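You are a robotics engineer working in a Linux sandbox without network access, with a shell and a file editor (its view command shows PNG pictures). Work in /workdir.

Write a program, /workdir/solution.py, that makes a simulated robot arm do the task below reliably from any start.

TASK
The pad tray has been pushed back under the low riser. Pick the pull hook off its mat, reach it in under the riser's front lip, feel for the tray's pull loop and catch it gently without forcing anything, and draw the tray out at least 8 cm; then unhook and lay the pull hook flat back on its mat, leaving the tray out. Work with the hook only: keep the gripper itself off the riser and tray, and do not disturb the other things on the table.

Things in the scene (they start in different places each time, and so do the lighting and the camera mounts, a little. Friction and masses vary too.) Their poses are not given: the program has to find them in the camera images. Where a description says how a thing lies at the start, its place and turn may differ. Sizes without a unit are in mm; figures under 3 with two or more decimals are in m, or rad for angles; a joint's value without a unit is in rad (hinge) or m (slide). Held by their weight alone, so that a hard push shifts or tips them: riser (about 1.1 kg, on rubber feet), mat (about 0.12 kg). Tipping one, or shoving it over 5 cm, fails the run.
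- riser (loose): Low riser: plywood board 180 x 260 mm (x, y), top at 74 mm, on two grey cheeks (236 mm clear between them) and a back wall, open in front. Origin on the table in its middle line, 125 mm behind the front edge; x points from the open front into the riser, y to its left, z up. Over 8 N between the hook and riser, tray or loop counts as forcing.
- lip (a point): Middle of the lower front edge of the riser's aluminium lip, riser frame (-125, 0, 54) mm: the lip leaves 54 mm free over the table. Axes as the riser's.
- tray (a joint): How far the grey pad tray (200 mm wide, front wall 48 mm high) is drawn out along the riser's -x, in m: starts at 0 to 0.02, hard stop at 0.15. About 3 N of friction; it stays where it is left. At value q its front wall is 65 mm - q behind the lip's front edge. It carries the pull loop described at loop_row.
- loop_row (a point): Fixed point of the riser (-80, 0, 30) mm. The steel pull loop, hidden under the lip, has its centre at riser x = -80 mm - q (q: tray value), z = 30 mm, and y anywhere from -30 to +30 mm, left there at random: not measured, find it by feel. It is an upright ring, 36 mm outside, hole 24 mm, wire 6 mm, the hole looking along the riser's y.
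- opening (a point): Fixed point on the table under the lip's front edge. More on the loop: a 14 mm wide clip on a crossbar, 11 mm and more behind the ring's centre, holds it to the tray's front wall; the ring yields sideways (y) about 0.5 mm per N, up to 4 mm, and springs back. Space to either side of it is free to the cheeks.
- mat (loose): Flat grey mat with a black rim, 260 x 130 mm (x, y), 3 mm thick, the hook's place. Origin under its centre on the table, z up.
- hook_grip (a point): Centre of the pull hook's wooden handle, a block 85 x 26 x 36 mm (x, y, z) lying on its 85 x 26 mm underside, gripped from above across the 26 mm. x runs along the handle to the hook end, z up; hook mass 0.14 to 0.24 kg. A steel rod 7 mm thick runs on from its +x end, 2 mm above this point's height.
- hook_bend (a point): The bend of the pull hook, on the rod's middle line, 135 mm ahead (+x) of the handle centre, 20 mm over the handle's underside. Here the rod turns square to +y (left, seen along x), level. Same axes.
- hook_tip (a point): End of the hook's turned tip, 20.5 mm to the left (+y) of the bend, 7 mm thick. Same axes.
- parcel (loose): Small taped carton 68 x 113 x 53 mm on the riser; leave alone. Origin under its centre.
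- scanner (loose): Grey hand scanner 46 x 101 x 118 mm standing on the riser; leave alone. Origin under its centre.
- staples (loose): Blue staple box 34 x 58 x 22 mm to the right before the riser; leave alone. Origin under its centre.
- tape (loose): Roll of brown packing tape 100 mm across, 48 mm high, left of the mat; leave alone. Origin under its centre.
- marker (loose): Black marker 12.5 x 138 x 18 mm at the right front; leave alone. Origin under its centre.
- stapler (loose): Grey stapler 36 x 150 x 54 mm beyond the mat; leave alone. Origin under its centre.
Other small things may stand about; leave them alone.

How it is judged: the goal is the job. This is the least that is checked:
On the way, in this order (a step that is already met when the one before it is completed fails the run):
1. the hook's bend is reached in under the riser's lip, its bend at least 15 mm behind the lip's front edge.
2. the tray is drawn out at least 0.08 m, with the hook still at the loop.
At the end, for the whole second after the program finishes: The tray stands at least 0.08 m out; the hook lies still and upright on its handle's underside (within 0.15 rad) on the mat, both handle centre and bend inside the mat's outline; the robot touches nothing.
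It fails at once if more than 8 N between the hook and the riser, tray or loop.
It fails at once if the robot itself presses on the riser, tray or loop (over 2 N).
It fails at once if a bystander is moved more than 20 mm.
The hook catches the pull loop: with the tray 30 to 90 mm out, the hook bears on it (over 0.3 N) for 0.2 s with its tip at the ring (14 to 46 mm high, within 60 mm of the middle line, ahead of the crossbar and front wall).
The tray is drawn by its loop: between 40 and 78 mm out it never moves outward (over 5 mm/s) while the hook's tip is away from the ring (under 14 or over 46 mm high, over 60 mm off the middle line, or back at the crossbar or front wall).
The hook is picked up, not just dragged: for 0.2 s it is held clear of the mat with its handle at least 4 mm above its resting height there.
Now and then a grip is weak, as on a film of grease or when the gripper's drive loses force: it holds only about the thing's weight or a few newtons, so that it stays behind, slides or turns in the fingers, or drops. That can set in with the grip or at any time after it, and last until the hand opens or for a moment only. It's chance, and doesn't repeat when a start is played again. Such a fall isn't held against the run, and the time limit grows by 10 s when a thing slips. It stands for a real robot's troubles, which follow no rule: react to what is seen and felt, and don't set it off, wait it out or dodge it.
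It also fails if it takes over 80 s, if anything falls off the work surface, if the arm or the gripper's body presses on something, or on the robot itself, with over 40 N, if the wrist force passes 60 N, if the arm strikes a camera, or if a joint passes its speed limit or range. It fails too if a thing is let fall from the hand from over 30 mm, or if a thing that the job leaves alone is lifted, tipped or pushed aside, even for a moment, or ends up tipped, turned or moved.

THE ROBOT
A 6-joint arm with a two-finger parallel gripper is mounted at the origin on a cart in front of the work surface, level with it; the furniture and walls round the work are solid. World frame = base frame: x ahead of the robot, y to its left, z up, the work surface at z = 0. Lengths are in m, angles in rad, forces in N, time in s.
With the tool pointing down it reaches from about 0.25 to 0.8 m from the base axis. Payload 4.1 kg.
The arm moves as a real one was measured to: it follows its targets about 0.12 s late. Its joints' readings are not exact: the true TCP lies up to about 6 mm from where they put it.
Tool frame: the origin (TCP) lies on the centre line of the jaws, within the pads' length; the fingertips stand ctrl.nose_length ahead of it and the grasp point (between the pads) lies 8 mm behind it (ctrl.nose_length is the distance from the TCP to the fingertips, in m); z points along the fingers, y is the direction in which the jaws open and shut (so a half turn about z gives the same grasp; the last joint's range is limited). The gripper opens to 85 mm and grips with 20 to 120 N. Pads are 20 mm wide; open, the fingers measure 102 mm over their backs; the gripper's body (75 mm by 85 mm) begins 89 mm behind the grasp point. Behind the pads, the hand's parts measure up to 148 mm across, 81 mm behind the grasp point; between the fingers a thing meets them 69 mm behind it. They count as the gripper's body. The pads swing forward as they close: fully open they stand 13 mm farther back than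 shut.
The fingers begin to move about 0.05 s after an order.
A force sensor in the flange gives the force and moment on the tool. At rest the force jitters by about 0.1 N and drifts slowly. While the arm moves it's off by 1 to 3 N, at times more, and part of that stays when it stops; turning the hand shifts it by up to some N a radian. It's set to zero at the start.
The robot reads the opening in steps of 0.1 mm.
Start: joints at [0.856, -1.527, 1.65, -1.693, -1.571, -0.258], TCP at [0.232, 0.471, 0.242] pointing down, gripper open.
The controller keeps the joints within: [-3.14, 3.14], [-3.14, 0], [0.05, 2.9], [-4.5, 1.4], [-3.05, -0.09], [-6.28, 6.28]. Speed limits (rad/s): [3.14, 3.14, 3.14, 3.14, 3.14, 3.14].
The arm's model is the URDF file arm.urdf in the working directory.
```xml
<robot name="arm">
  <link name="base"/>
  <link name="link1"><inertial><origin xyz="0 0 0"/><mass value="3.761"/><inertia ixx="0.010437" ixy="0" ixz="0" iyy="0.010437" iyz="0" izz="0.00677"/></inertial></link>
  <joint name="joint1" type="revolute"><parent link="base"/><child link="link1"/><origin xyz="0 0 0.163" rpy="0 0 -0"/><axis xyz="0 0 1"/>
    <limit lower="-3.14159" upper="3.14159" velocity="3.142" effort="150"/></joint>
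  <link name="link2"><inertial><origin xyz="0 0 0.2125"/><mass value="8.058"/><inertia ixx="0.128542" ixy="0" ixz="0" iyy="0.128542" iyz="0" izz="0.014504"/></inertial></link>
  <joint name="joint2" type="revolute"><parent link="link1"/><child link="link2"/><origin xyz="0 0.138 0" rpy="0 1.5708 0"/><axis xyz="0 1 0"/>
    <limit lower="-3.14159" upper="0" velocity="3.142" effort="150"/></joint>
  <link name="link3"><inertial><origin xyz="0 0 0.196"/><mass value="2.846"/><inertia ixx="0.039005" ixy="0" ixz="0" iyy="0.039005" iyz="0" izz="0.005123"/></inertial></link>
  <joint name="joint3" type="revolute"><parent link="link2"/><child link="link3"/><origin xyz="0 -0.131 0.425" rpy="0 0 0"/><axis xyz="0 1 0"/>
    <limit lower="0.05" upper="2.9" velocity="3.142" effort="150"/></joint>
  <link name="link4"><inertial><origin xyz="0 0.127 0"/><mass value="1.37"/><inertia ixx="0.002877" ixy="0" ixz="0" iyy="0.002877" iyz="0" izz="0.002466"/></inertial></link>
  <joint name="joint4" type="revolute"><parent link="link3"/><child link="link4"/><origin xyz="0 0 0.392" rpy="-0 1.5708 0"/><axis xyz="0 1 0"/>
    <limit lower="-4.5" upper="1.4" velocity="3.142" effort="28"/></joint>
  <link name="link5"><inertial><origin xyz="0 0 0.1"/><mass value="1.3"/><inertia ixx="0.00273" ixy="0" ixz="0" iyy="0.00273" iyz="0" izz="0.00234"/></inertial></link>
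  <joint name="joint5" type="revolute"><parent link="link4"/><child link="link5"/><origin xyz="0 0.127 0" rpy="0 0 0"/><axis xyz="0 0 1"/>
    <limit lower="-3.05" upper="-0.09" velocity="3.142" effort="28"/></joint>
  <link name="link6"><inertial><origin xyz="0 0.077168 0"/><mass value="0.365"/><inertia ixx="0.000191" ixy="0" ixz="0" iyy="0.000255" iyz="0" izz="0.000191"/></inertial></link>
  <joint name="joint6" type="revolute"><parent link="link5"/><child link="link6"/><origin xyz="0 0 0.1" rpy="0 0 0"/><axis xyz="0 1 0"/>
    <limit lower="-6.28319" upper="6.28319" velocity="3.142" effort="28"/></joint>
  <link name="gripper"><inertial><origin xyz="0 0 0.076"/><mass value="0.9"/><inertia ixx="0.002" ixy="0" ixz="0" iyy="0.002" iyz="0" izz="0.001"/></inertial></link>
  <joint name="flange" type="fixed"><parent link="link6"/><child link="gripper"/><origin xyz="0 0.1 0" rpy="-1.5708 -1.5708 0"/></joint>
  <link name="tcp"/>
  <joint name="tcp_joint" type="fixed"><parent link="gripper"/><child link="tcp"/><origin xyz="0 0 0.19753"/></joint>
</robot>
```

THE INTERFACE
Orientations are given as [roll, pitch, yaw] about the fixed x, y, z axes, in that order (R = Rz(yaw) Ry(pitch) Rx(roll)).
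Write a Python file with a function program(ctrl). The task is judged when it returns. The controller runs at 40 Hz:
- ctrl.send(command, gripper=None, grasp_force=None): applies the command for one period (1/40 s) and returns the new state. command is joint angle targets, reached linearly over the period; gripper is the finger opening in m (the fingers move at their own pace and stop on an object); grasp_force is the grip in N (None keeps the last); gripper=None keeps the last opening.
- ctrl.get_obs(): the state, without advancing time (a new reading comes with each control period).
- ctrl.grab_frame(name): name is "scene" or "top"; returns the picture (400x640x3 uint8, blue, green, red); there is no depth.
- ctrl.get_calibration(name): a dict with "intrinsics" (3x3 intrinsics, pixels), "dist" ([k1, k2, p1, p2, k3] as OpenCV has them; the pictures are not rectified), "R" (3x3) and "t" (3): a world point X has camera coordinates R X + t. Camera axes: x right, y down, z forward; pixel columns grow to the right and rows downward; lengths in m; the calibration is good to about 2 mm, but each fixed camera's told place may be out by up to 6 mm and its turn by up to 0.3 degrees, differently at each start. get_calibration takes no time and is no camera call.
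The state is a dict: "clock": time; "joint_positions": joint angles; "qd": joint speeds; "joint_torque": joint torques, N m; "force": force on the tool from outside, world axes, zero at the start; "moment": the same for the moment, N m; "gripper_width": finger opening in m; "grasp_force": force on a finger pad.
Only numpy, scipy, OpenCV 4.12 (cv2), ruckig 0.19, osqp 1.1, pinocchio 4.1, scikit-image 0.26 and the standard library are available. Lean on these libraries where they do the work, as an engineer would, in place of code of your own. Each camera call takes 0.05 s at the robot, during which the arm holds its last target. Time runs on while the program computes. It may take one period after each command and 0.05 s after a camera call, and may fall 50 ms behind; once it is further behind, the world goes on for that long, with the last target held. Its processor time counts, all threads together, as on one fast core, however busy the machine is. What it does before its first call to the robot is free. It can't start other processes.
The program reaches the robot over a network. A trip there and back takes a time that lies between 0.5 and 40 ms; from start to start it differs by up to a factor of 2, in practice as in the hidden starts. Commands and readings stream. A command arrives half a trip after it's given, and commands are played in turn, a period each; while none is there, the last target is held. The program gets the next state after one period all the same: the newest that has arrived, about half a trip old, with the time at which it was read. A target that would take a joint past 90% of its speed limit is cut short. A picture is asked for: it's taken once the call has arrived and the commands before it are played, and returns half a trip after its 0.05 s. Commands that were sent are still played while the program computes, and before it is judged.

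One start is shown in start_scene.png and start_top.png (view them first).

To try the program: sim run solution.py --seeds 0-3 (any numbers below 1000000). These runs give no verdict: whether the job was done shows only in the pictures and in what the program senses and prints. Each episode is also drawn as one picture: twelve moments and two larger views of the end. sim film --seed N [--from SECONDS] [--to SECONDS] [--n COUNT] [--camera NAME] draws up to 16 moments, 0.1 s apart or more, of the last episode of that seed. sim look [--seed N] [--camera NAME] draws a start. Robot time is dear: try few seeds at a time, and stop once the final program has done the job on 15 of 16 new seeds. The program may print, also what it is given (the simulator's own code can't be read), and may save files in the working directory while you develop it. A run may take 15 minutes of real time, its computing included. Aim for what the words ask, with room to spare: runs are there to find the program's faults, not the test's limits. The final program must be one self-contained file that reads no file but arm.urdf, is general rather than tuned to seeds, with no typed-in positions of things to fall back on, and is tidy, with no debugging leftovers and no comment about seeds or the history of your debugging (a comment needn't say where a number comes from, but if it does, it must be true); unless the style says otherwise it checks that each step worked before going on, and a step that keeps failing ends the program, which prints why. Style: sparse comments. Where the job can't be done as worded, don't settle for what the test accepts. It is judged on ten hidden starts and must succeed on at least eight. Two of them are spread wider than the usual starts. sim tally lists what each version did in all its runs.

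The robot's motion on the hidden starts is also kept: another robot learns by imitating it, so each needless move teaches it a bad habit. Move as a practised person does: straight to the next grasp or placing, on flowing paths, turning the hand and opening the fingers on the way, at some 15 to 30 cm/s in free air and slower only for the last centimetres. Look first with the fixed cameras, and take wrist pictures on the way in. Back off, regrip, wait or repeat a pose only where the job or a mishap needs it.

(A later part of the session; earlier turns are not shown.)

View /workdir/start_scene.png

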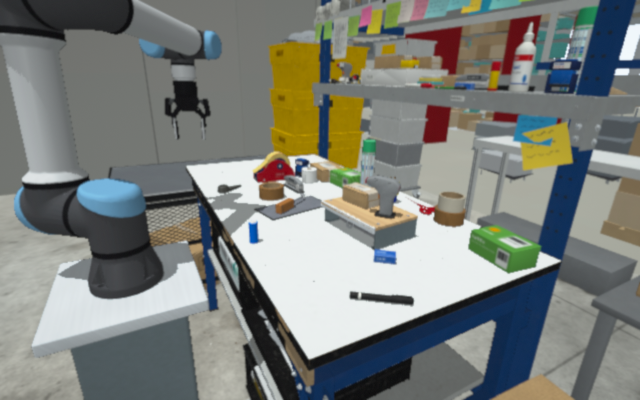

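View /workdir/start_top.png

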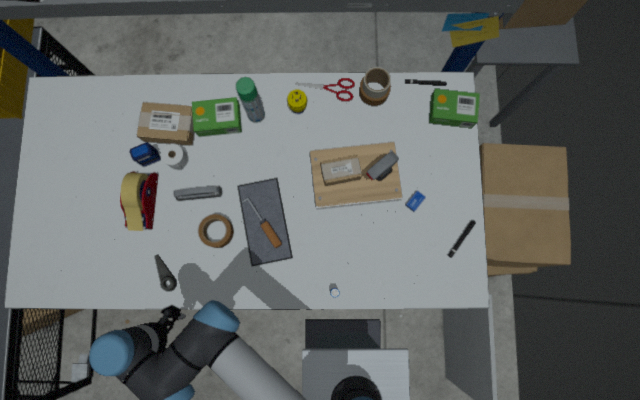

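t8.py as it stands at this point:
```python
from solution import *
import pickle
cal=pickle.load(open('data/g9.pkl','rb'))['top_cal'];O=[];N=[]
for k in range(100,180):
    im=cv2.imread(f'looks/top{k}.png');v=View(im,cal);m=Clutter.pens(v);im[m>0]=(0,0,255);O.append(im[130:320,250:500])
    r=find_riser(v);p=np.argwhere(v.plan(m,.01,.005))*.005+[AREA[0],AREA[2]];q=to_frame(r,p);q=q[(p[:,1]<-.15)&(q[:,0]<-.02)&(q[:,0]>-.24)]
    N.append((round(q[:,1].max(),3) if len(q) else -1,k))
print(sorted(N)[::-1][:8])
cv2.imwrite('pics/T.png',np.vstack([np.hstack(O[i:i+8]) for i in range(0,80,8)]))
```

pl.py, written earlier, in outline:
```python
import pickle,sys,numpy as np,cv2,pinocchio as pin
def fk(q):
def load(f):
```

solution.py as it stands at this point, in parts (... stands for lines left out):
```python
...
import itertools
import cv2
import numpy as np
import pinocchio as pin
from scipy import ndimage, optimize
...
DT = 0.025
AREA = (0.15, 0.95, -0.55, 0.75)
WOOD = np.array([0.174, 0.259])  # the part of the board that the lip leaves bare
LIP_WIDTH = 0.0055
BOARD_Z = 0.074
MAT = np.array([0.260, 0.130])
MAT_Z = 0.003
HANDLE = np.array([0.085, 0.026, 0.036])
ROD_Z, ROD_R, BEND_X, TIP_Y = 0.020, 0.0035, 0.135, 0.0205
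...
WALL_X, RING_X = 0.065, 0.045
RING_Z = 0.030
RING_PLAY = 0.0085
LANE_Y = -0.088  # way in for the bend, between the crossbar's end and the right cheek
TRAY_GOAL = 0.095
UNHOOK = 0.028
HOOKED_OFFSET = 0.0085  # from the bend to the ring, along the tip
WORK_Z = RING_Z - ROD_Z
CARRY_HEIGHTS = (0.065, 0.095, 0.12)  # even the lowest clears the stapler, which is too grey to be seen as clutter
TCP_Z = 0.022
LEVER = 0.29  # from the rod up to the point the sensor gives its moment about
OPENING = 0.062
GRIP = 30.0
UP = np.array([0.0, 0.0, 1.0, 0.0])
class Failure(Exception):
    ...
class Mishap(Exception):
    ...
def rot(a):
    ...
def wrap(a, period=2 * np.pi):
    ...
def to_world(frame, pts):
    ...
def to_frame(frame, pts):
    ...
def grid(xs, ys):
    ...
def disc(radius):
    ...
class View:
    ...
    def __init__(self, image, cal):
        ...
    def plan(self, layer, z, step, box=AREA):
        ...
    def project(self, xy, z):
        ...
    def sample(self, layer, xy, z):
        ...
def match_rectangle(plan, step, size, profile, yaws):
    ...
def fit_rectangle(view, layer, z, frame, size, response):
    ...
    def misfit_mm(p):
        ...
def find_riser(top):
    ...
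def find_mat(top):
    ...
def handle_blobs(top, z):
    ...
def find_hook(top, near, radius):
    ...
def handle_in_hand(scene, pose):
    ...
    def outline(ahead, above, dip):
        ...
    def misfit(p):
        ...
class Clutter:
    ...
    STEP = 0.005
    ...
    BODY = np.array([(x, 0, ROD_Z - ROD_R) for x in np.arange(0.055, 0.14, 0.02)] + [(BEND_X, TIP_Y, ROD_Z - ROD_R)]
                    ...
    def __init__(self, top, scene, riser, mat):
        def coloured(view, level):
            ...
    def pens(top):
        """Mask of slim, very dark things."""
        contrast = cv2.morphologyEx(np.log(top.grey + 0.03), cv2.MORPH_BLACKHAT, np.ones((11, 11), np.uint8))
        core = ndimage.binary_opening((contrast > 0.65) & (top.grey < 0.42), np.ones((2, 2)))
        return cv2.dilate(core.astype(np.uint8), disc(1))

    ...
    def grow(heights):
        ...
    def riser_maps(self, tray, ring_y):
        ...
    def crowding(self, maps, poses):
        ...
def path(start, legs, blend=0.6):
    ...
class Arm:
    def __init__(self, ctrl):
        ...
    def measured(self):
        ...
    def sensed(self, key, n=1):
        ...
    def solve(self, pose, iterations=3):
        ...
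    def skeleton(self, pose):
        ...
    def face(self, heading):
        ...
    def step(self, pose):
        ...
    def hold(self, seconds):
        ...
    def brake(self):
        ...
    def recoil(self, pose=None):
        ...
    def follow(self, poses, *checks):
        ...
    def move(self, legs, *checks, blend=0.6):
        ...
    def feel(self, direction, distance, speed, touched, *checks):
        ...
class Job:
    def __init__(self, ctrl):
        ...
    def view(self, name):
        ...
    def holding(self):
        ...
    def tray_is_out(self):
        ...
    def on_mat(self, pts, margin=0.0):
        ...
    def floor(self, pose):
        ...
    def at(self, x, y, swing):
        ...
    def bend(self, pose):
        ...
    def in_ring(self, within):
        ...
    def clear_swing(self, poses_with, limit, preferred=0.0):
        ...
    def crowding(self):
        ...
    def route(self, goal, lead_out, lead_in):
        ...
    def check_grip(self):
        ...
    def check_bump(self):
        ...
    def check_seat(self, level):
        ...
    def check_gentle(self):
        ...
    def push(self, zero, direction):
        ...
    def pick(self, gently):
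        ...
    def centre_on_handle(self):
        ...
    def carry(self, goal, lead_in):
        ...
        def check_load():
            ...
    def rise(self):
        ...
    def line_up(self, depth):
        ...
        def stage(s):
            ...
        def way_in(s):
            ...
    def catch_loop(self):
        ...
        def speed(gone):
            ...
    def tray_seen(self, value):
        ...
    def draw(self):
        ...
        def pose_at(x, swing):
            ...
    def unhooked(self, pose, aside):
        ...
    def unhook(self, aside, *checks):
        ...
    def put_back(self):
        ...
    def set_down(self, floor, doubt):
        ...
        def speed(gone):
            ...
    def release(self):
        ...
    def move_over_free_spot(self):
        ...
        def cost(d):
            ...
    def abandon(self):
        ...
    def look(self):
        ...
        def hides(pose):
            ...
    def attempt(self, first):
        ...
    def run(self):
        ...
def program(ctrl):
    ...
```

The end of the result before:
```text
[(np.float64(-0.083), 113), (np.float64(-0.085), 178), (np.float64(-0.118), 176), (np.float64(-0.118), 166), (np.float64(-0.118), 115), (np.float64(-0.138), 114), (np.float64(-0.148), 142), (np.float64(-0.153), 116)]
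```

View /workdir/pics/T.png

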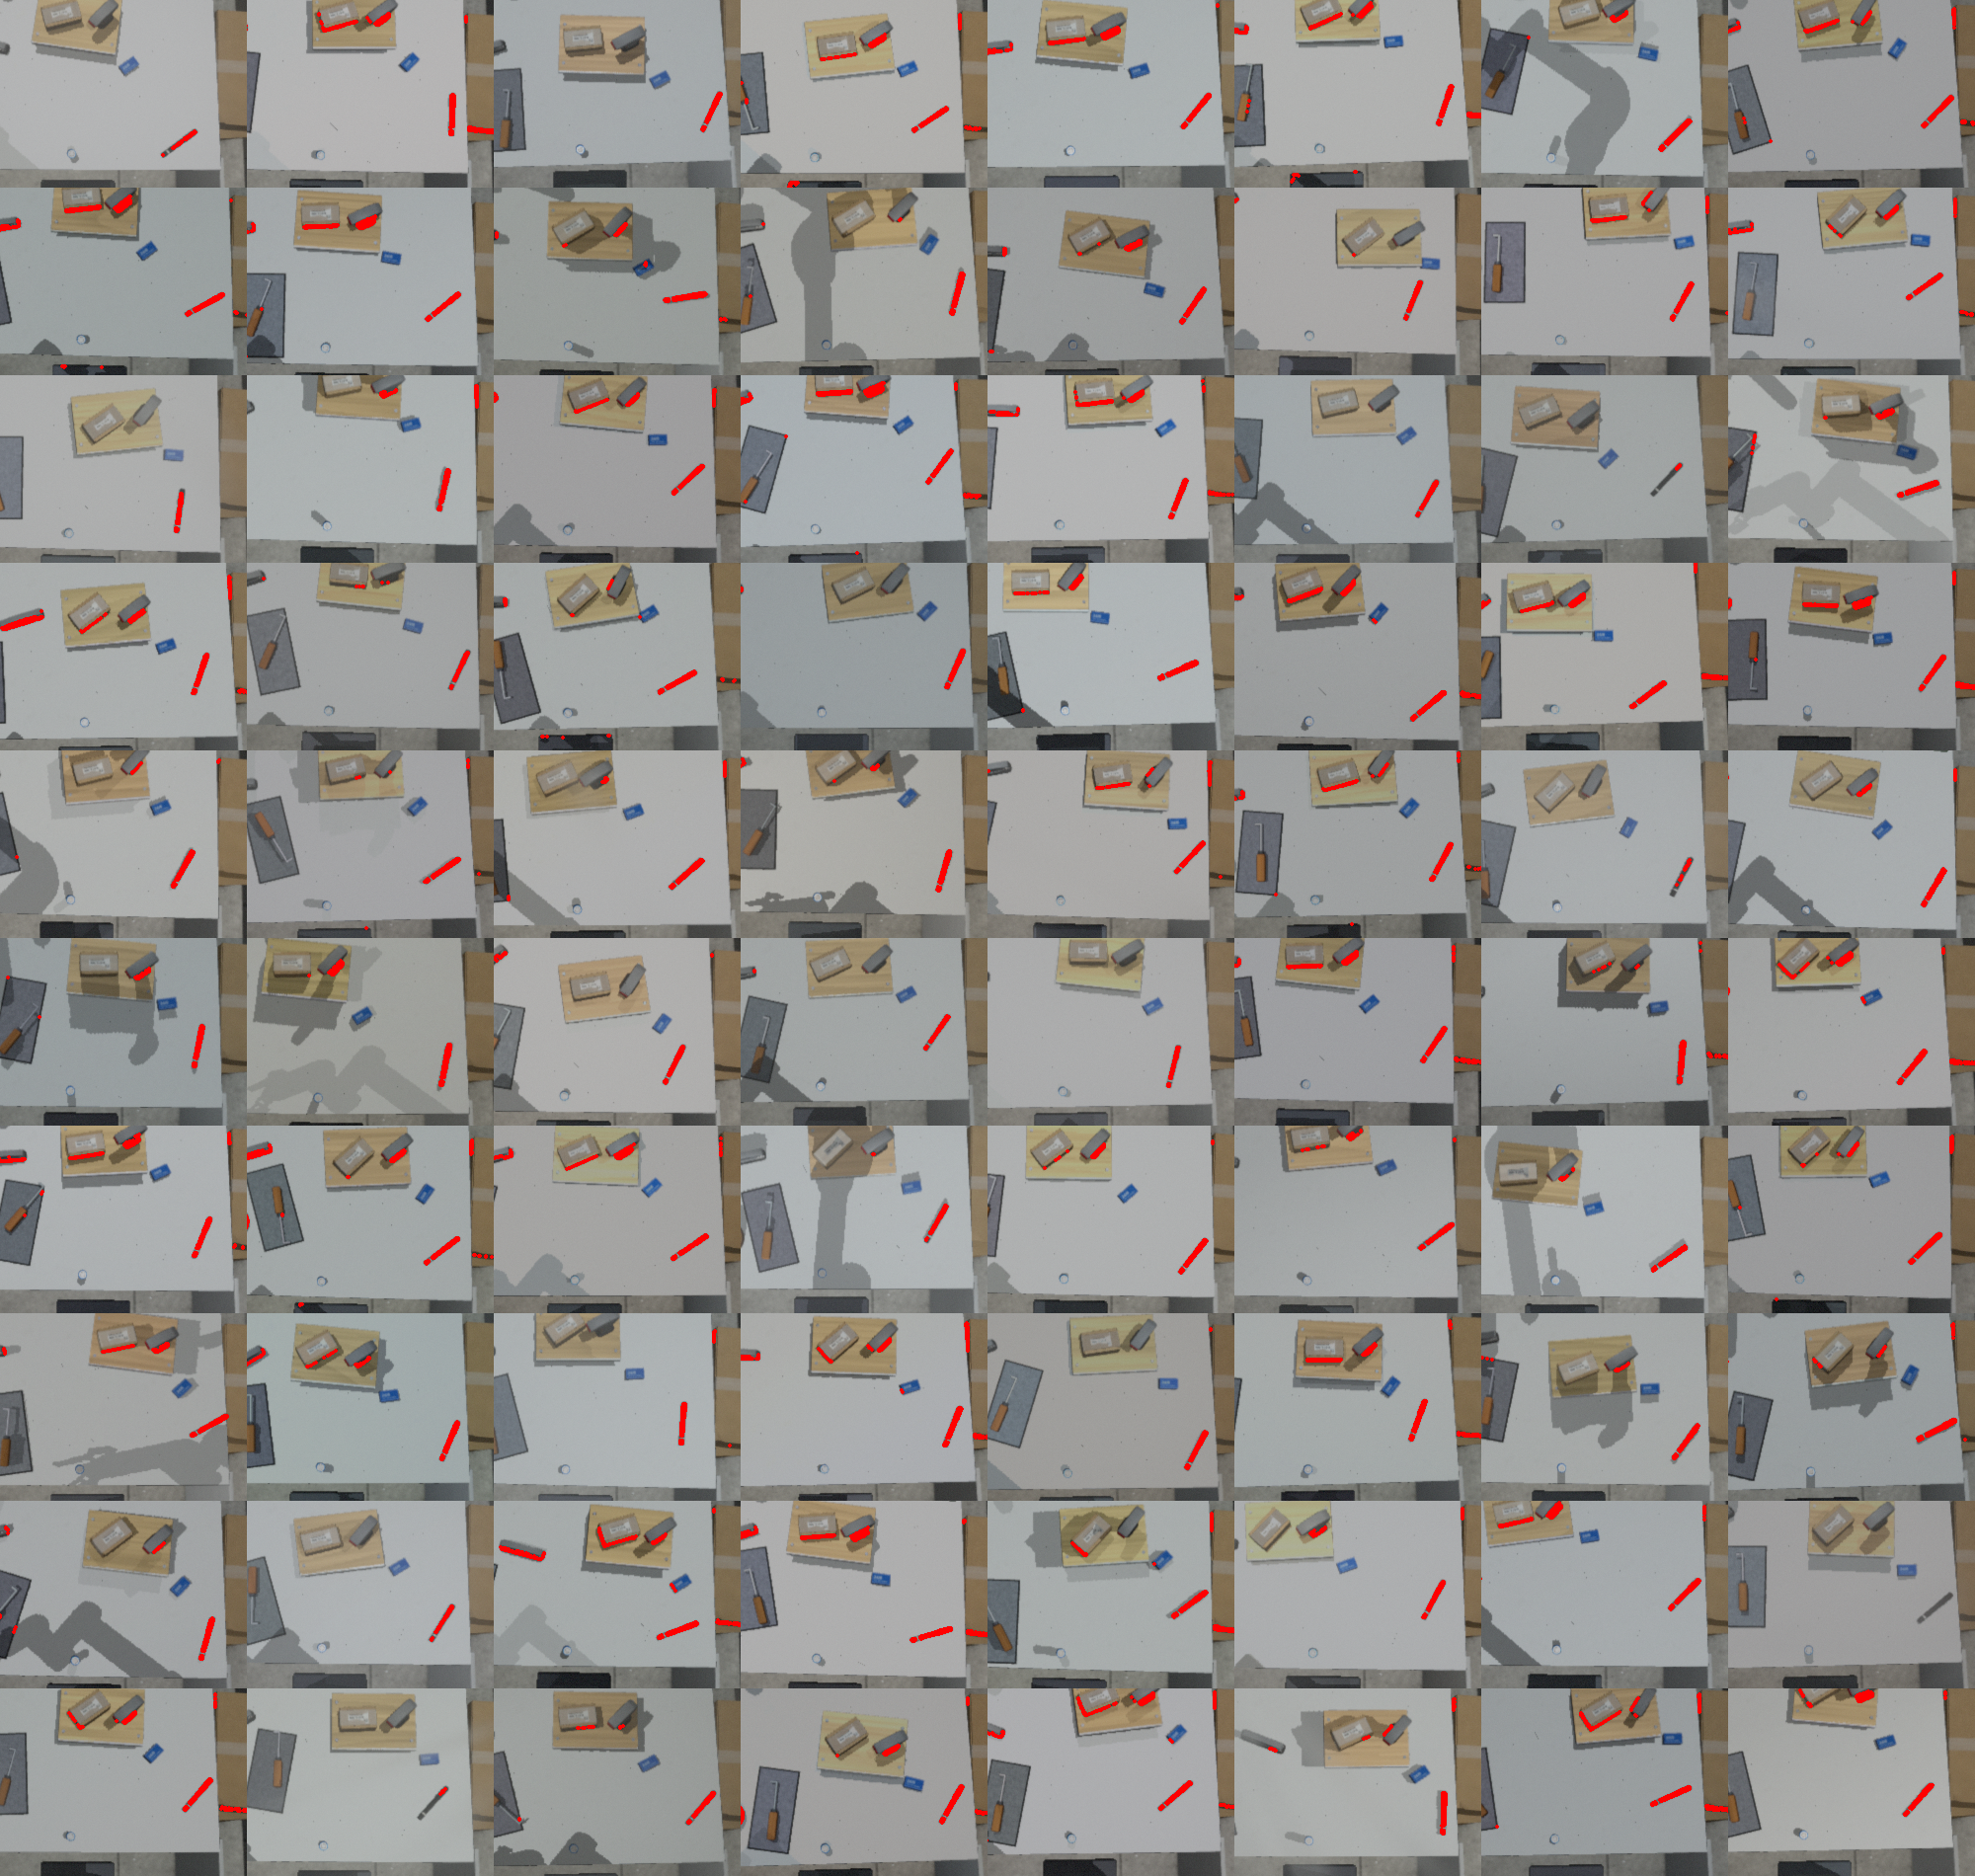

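```bash
cd /workdir; sed -i 's/(contrast > 0.65) & (top.grey < 0.42)/(contrast > 0.45) \& (top.grey < 0.58)/; s/slim, very dark things/slim dark things/' solution.py; python3 t8.py; cat solution.py log.py > dev.py; for s in 113 178 215; do sim run dev.py --seeds $s-$s | sed 's/np.float64//g;s/np.int64//g;s/array//g'; done; sim tally | tail -1
```

View /workdir/pics/T.png

```text
[(np.float64(-0.083), 113), (np.float64(-0.085), 178), (np.float64(-0.113), 176), (np.float64(-0.113), 166), (np.float64(-0.117), 115), (np.float64(-0.133), 114), (np.float64(-0.139), 179), (np.float64(-0.139), 146)]
seed 113: ran (35.12 s, 0.06 s of it while the program computed)
  peaks (forces smoothed over 0.04 s; joint_speed as a share of its limit): {'wrist_N': 11.91, 'joint_speed': 0.36}
  printed:
      0.00 __init__ (([ 0.5417, -0.1445,  0.0285]), ([ 0.4295,  0.4139, -0.2002]), ([ 0.3779,  0.4325, -0.1898]))
      3.08 pick ((0.024505), ([ 0.3779,  0.4325,  0.003 , -0.1898]))
      3.08 clear_swing ((-0.25), (0))
      3.08 clear_swing ((-0.5), (3))
      3.08 route ((0.095), 4.825, (-0.28), (0))
    3.7 s: the hook is slipping from the fingers
      4.51 set_down (True, ([ 0.3779,  0.4325,  0.0276, -0.1898]))
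      6.41 look (([ 0.3772,  0.4361, -0.2016]), ([-0.0556,  0.0114]))
      10.47 pick ((0.024505), ([ 0.3765,  0.4325,  0.003 , -0.2016]))
      10.47 clear_swing ((-0.25), (0))
      10.47 clear_swing ((-0.5), (6))
      10.47 route ((0.095), 4.825, (-0.27), (0))
      seat [-0.0127  0.003  -0.0056]
      19.84 tray_seen ((0.0051), ([0.    , 0.0122]))
      22.82 catch_loop [ 0.0383 -0.0412 -0.25  ]
      22.82 clear_swing ((-0.05), (0))
      23.54 tray_seen ((0.009), ([0.0019, 0.0122]))
      seat [-0.0133  0.0059  0.0005]
      25.19 draw [0.095  0.1053]
      26.06 route ((0.095), 4.675, (0.03), (0))
      31.61 set_down (True, ([ 0.3841,  0.4231,  0.0035, -0.2002]))
      33.63 look (([ 0.385 ,  0.4266, -0.2011]), ([-0.0461,  0.0036]))
    done: tray 95 to 105 mm out, hook on its mat, at most 3.6 N felt at the tray
    LOG logs/224148695.pkl
seed 113 drawn, picture: /workdir/pics/film_61_113.png
1 run
seed 178: ran (29.97 s, 0.06 s of it while the program computed)
  peaks (forces smoothed over 0.04 s; joint_speed as a share of its limit): {'wrist_N': 12.01, 'joint_speed': 0.18}
  printed:
      0.00 __init__ (([ 0.6039, -0.1353,  0.0795]), ([0.4656, 0.3194, 0.1449]), ([0.4215, 0.3028, 0.6801]))
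      3.15 pick ((0.024505), ([0.4215, 0.3028, 0.003 , 0.6801]))
      3.15 clear_swing ((-0.0), (0))
      3.15 clear_swing ((-0.4), (0))
      3.15 route ((0.065), 3.9000000000000004, (-1.0), (0))
      seat [ 0.0048 -0.0055 -0.019 ]
      13.22 tray_seen ((0.0011), ([0.    , 0.0114]))
      18.84 catch_loop [ 0.0449  0.0128 -0.    ]
      18.84 clear_swing ((-0.0), (0))
      19.47 tray_seen ((0.0004), ([0.    , 0.0108]))
      seat [ 0.0042 -0.0044 -0.0214]
      21.14 draw [0.095  0.1058]
      22.02 route ((0.065), 3.6750000000000003, (0.07), (0))
      26.48 set_down (True, ([0.4198, 0.3128, 0.0041, 0.1449]))
      28.50 look (([0.4163, 0.3147, 0.1371]), ([-0.0495,  0.0024]))
    done: tray 95 to 106 mm out, hook on its mat, at most 3.5 N felt at the tray
    LOG logs/224206144.pkl
seed 178 drawn, picture: /workdir/pics/film_62_178.png
1 run
seed 215: ran (71.62 s, 0.12 s of it while the program computed)
  peaks (forces smoothed over 0.04 s; joint_speed as a share of its limit): {'wrist_N': 8.84, 'joint_speed': 0.51}
  printed:
      0.00 __init__ (([ 0.5955, -0.1746,  0.1056]), ([0.4579, 0.3691, 0.0452]), ([0.4939, 0.368 , 3.1337]))
      3.25 pick ((0.024505), ([0.4939, 0.368 , 0.003 , 3.1337]))
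      3.25 clear_swing ((-0.2), (0))
      3.25 clear_swing ((-0.35), (0))
      3.25 route ((0.065), 4.425, (2.91), (0))
      seat [-0.0005  0.0039  0.0169]
      16.31 tray_seen ((-0.0034), ([0.    , 0.0196]))
      20.28 catch_loop [ 0.0474 -0.0212 -0.2   ]
      20.28 clear_swing ((-0.05), (0))
      21.01 tray_seen ((-0.0001), ([0.    , 0.0196]))
    21.5 s: the hook is no longer pulling the tray
      23.16 set_down (False, ([ 0.4741, -0.1954,  0.003 ,  6.2824]))
      25.06 look (([ 0.4665, -0.1897, -0.0179]), ([-0.0167, -0.5587]))
      28.94 pick ((0.024505), ([ 0.4664, -0.1954,  0.    , -0.0179]))
    29.1 s: the hook is slipping from the fingers
      31.69 look (([ 0.4707, -0.189 , -0.0271]), ([-0.0125, -0.5582]))
      35.30 pick ((0.024505), ([ 0.4707, -0.189 ,  0.    , -0.0271]))
      seat [ 0.0079  0.0042 -0.0353]
      36.15 clear_swing ((-0.05), (0))
    37.6 s: the tip missed the ring
      40.09 set_down (True, ([ 0.449 , -0.1943,  0.0005, -0.234 ]))
      41.99 look (([ 0.4495, -0.1899, -0.2477]), ([-0.0337, -0.5581]))
      45.93 pick ((0.024505), ([ 0.4484, -0.1942,  0.    , -0.2477]))
      45.93 clear_swing ((-0.2), (0))
      45.93 clear_swing ((-0.4), (1))
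      45.93 route ((0.064), 2.075, (-0.05), (0))
      seat [ 0.0076  0.0044 -0.0307]
      55.22 tray_seen ((0.0048), ([0.   , 0.013]))
      59.77 catch_loop [ 0.0391 -0.0097 -0.2   ]
      59.77 clear_swing ((-0.0), (0))
      60.47 tray_seen ((0.0077), ([0.   , 0.013]))
      seat [ 0.0083  0.004  -0.0214]
      62.14 draw [0.0943 0.108 ]
      63.05 route ((0.065), 4.2, (-0.06), (0))
      68.05 set_down (True, ([0.4117, 0.3671, 0.004 , 0.0452]))
      70.08 look (([0.4134, 0.3695, 0.0558]), ([-0.0445,  0.0023]))
    done: tray 94 to 108 mm out, hook on its mat, at most 3.5 N felt at the tray
    LOG logs/224304030.pkl
seed 215 drawn, picture: /workdir/pics/film_63_215.png
1 run
The program as it stands hasn't run.
```

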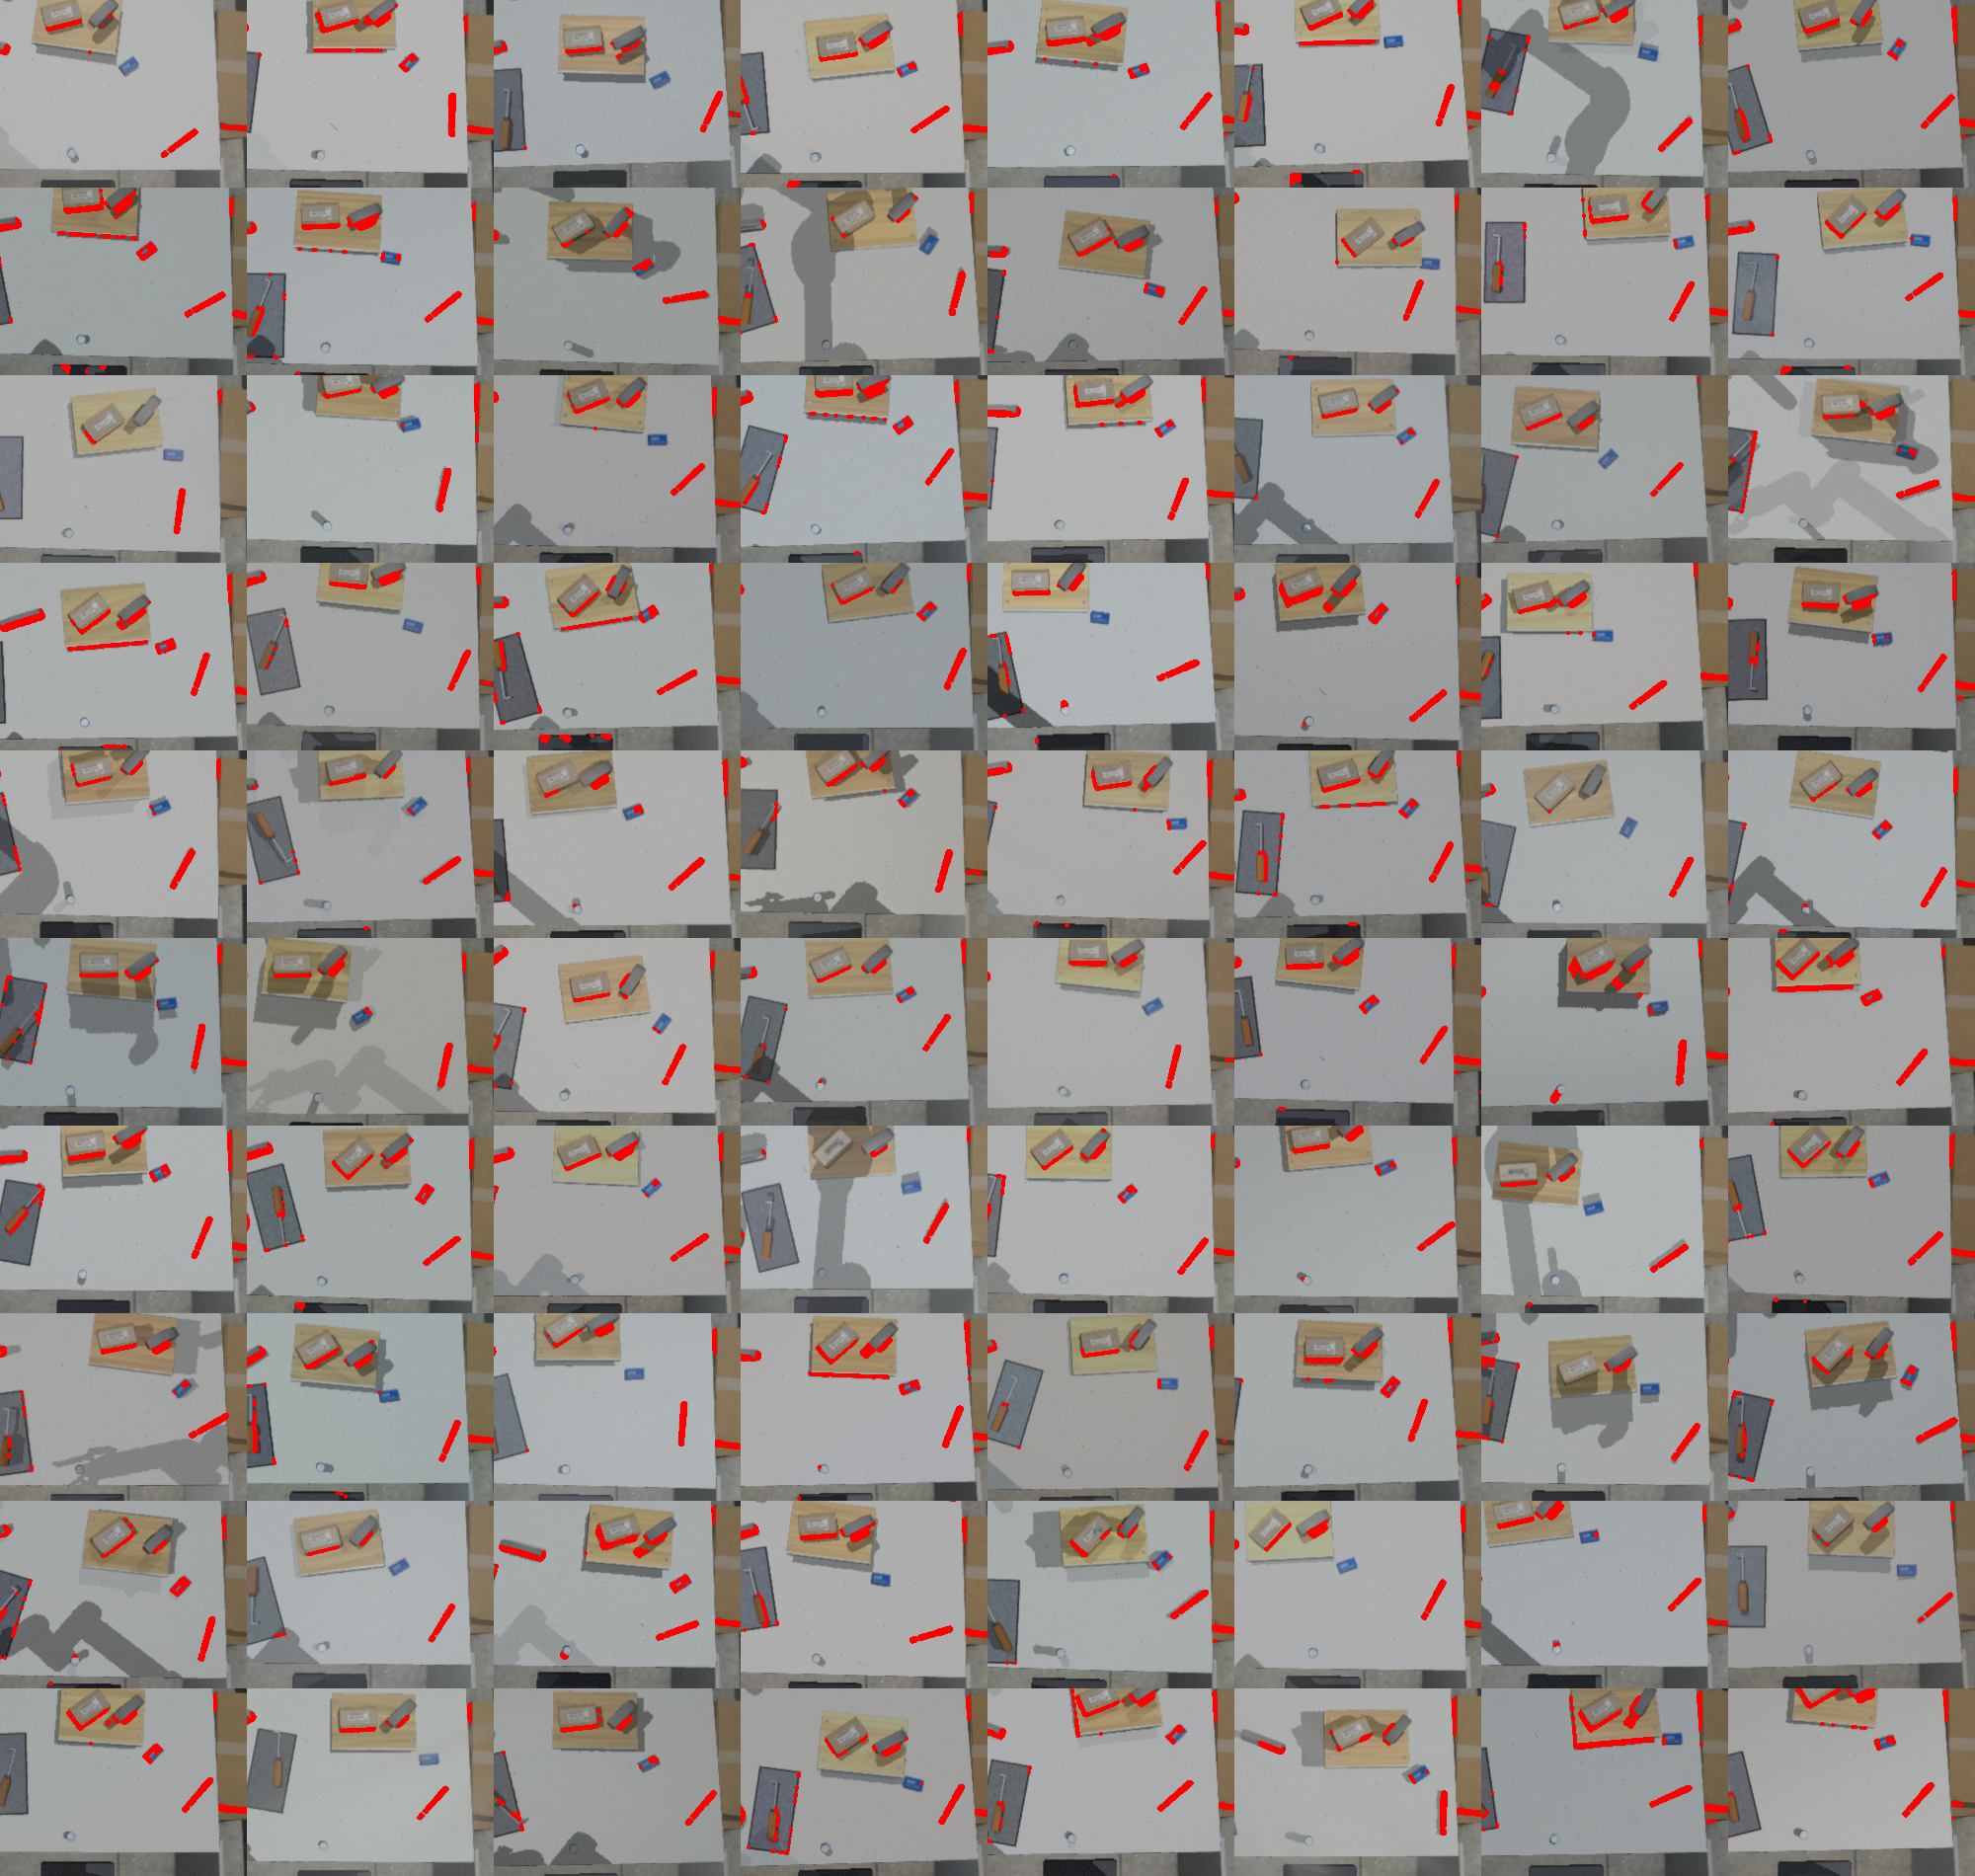

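```bash
cd /workdir; sim tally | tail -2; python3 pl.py logs/224304030.pkl 14 41; python3 - <<'E'
import pickle,cv2,numpy as np
d=pickle.load(open('logs/224304030.pkl','rb'))
T=[f for n,i,f in d['frames'] if n=='top']
O=[cv2.resize(f[160:280,350:470],None,fx=3.5,fy=3.5,interpolation=cv2.INTER_CUBIC) for f in T[:4]]
cv2.imwrite('pics/Z.png',np.hstack(O))
E
```

View /workdir/pics/P.png

View /workdir/pics/Z.png

```text
version 17, dev.py: 3 runs, on seeds 113,178,215; peak wrist force 12 N, highest fall 0 mm, largest shift of a thing to be left alone 0 mm
The program as it stands hasn't run.
```

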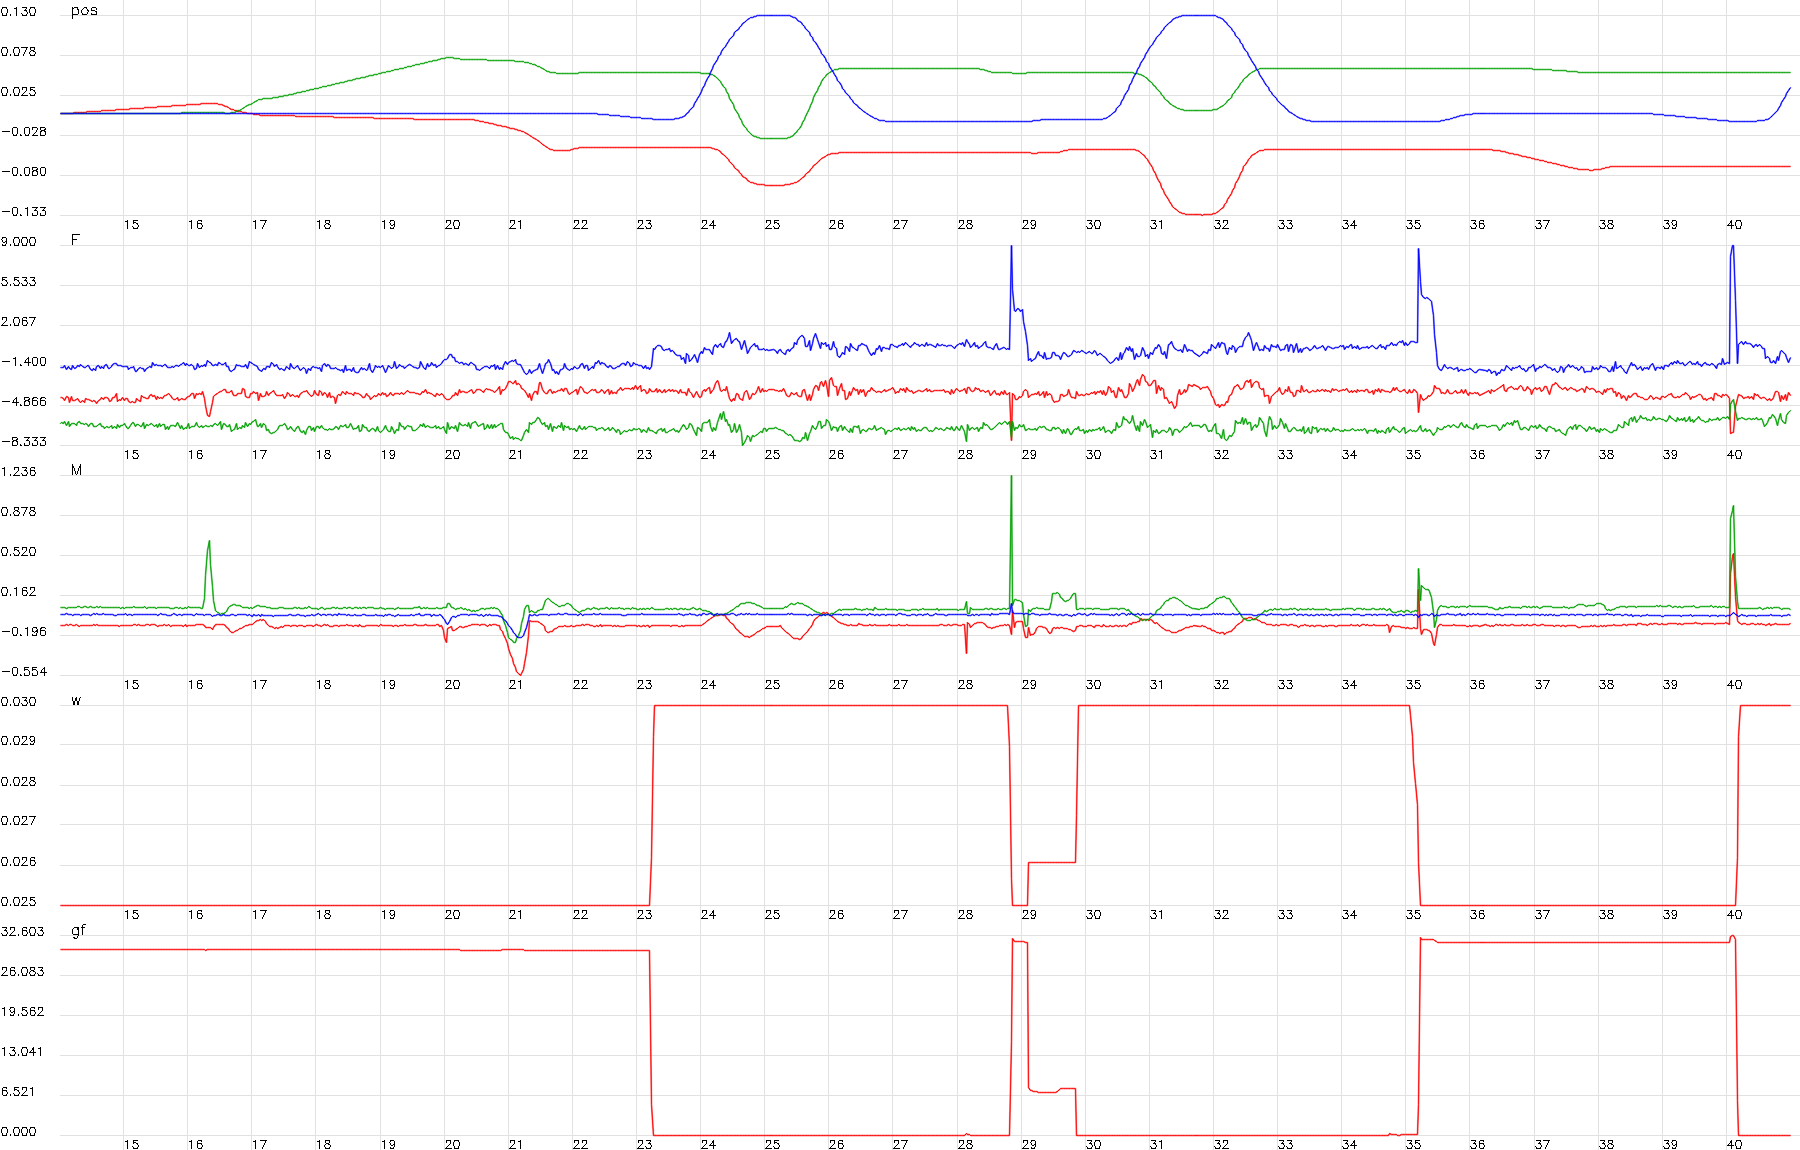

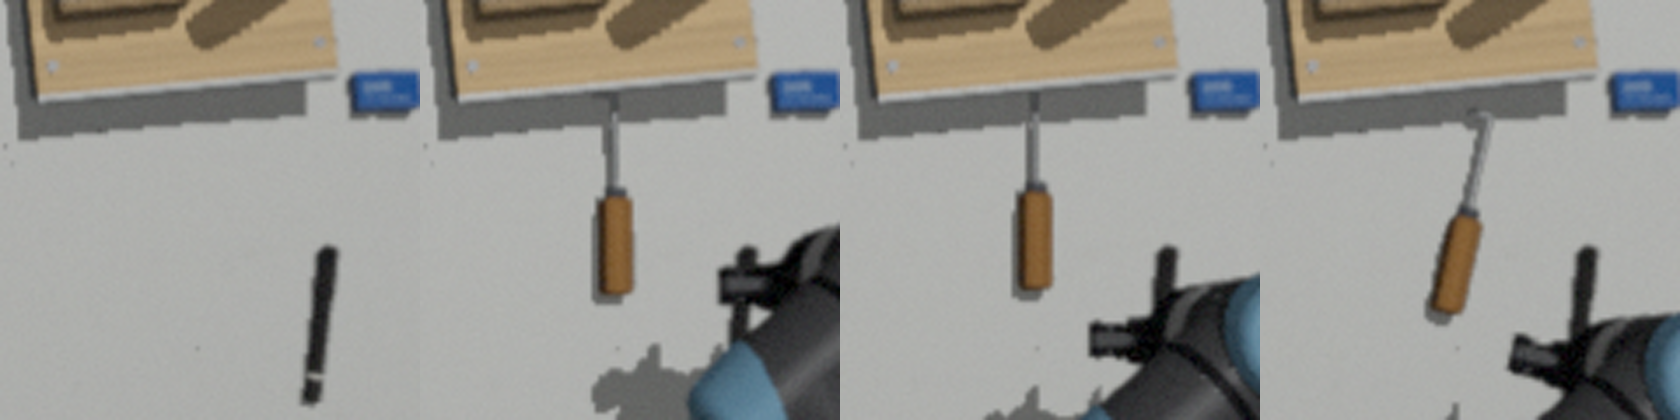

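```bash
cd /workdir; cat > t9.py <<'E'
from pl import *
import glob
np.set_printoptions(precision=2,suppress=True,linewidth=220)
for f in sorted(glob.glob('logs/22[1-9]*')):
    try: d=load(f)
    except Exception: continue
    c=d['cmd'];v=np.diff(c,axis=0)/.025;sp=np.linalg.norm(v,axis=1)
    sw=(abs(sp-.02)<2e-4)&(v[:,1]>.018)
    for i in range(25,len(v)-12):
        if sw[i-20:i].all() and not sw[i]:
            F=d['force'];M_=d['moment'];b=F[i-16:i-4].mean(0);bm=M_[i-16:i-4].mean(0)
            print(f[5:-4],'%.1f'%d['clock'][i],'dFz',F[i:i+8,2]-b[2],'mean %.2f'%(F[i+1:i+6,2].mean()-b[2]),'dM',(M_[i+1:i+6].mean(0)-bm))
E
python3 t9.py
```

```text
221369142 14.8 dFz [-0.13  0.38  0.02  0.16 -0.02  0.04  0.24 -0.05] mean 0.12 dM [-0.3  -0.02 -0.14]
221518526 18.6 dFz [ 0.16 -0.11 -0.25 -0.33  0.07 -0.01 -0.05  0.22] mean -0.13 dM [-0.29  0.   -0.13]
221655788 31.6 dFz [0.56 0.48 0.85 1.28 1.72 1.24 1.04 0.82] mean 1.11 dM [-0.05  0.03 -0.08]
221655788 50.8 dFz [-0.09  0.15 -0.14  0.01 -0.16  0.16  0.2   0.09] mean 0.00 dM [-0.27  0.04 -0.13]
221749054 14.3 dFz [-0.07 -0.2  -0.29 -0.17 -0.2  -0.14 -0.32 -0.02] mean -0.20 dM [-0.34  0.05 -0.15]
221769121 16.8 dFz [-0.57 -0.28 -0.12 -0.05 -0.3  -0.42 -0.13 -0.46] mean -0.24 dM [-0.4   0.03 -0.19]
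221874443 18.1 dFz [-0.16  0.27 -0.04  0.32  0.21  0.23  0.26  0.45] mean 0.20 dM [-0.24  0.03 -0.12]
221874542 14.3 dFz [ 0.13 -0.18  0.1  -0.09 -0.15 -0.05  0.22 -0.22] mean -0.07 dM [-0.32  0.02 -0.15]
221874627 14.3 dFz [ 0.09  0.07 -0.11  0.23 -0.05 -0.06 -0.05 -0.03] mean 0.02 dM [-0.27 -0.   -0.13]
221900372 18.8 dFz [0.34 0.48 0.39 0.48 0.11 0.26 0.35 0.51] mean 0.34 dM [-0.34  0.05 -0.15]
221934204 16.0 dFz [-0.25 -0.3  -0.18 -0.18 -0.14 -0.01  0.04 -0.02] mean -0.16 dM [-0.32  0.04 -0.14]
221959650 15.6 dFz [ 0.04 -0.24 -0.04  0.27  0.13  0.12  0.13 -0.09] mean 0.05 dM [-0.37  0.05 -0.18]
222081453 16.2 dFz [ 0.01  0.24  0.03  0.19  0.04  0.17  0.1  -0.18] mean 0.13 dM [-0.32  0.01 -0.16]
222081453 38.7 dFz [0.24 0.05 0.32 0.29 0.33 0.41 0.22 0.61] mean 0.28 dM [-0.25  0.01 -0.12]
222173009 22.0 dFz [0.5  0.56 0.67 0.43 0.59 0.32 0.57 0.36] mean 0.51 dM [-0.28  0.01 -0.13]
222272319 14.2 dFz [-0.62 -0.39 -0.18  0.26  0.13  0.19  0.17  0.16] mean 0.00 dM [-0.35 -0.01 -0.16]
222463674 14.4 dFz [ 0.16  0.22  0.13 -0.08  0.02 -0.11  0.01  0.36] mean 0.04 dM [-0.28  0.03 -0.14]
222463674 34.6 dFz [-0.05  0.01 -0.18  0.1  -0.05 -0.31 -0.21 -0.27] mean -0.09 dM [-0.34  0.08 -0.16]
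222463674 51.9 dFz [-0.46 -0.16 -0.65 -0.34 -0.37 -0.28 -0.53  0.01] mean -0.36 dM [-0.25  0.02 -0.13]
222571441 30.4 dFz [-0.14 -0.29 -0.01  0.01 -0.19 -0.21  0.12  0.21] mean -0.14 dM [-0.29 -0.01 -0.14]
222620591 14.1 dFz [-0.16  0.03 -0.07  0.14 -0.16  0.11 -0.05 -0.13] mean 0.01 dM [-0.3  -0.03 -0.14]
222620591 33.8 dFz [0.08 0.22 0.41 0.15 0.24 0.07 0.01 0.11] mean 0.22 dM [-0.34  0.09 -0.17]
223452816 14.7 dFz [ 0.4   0.38  0.5   0.48  0.21  0.11 -0.   -0.03] mean 0.33 dM [-0.34  0.04 -0.16]
223547319 27.0 dFz [ 0.06  0.29  0.04  0.06 -0.01 -0.21  0.13 -0.03] mean 0.03 dM [-0.33  0.   -0.15]
224148695 22.5 dFz [ 0.2   0.33  0.23 -0.01 -0.25 -0.14 -0.04  0.04] mean 0.03 dM [-0.29  0.03 -0.12]
224206144 18.6 dFz [-0.25  0.17  0.07  0.11  0.26  0.11 -0.08  0.15] mean 0.14 dM [-0.27 -0.01 -0.13]
224304030 20.0 dFz [0.56 0.54 0.62 0.98 0.92 0.72 0.67 0.31] mean 0.76 dM [-0.05  0.02 -0.05]
224304030 59.5 dFz [ 0.25  0.08  0.25 -0.23 -0.4  -0.21 -0.12 -0.27] mean -0.10 dM [-0.24  0.01 -0.12]
```

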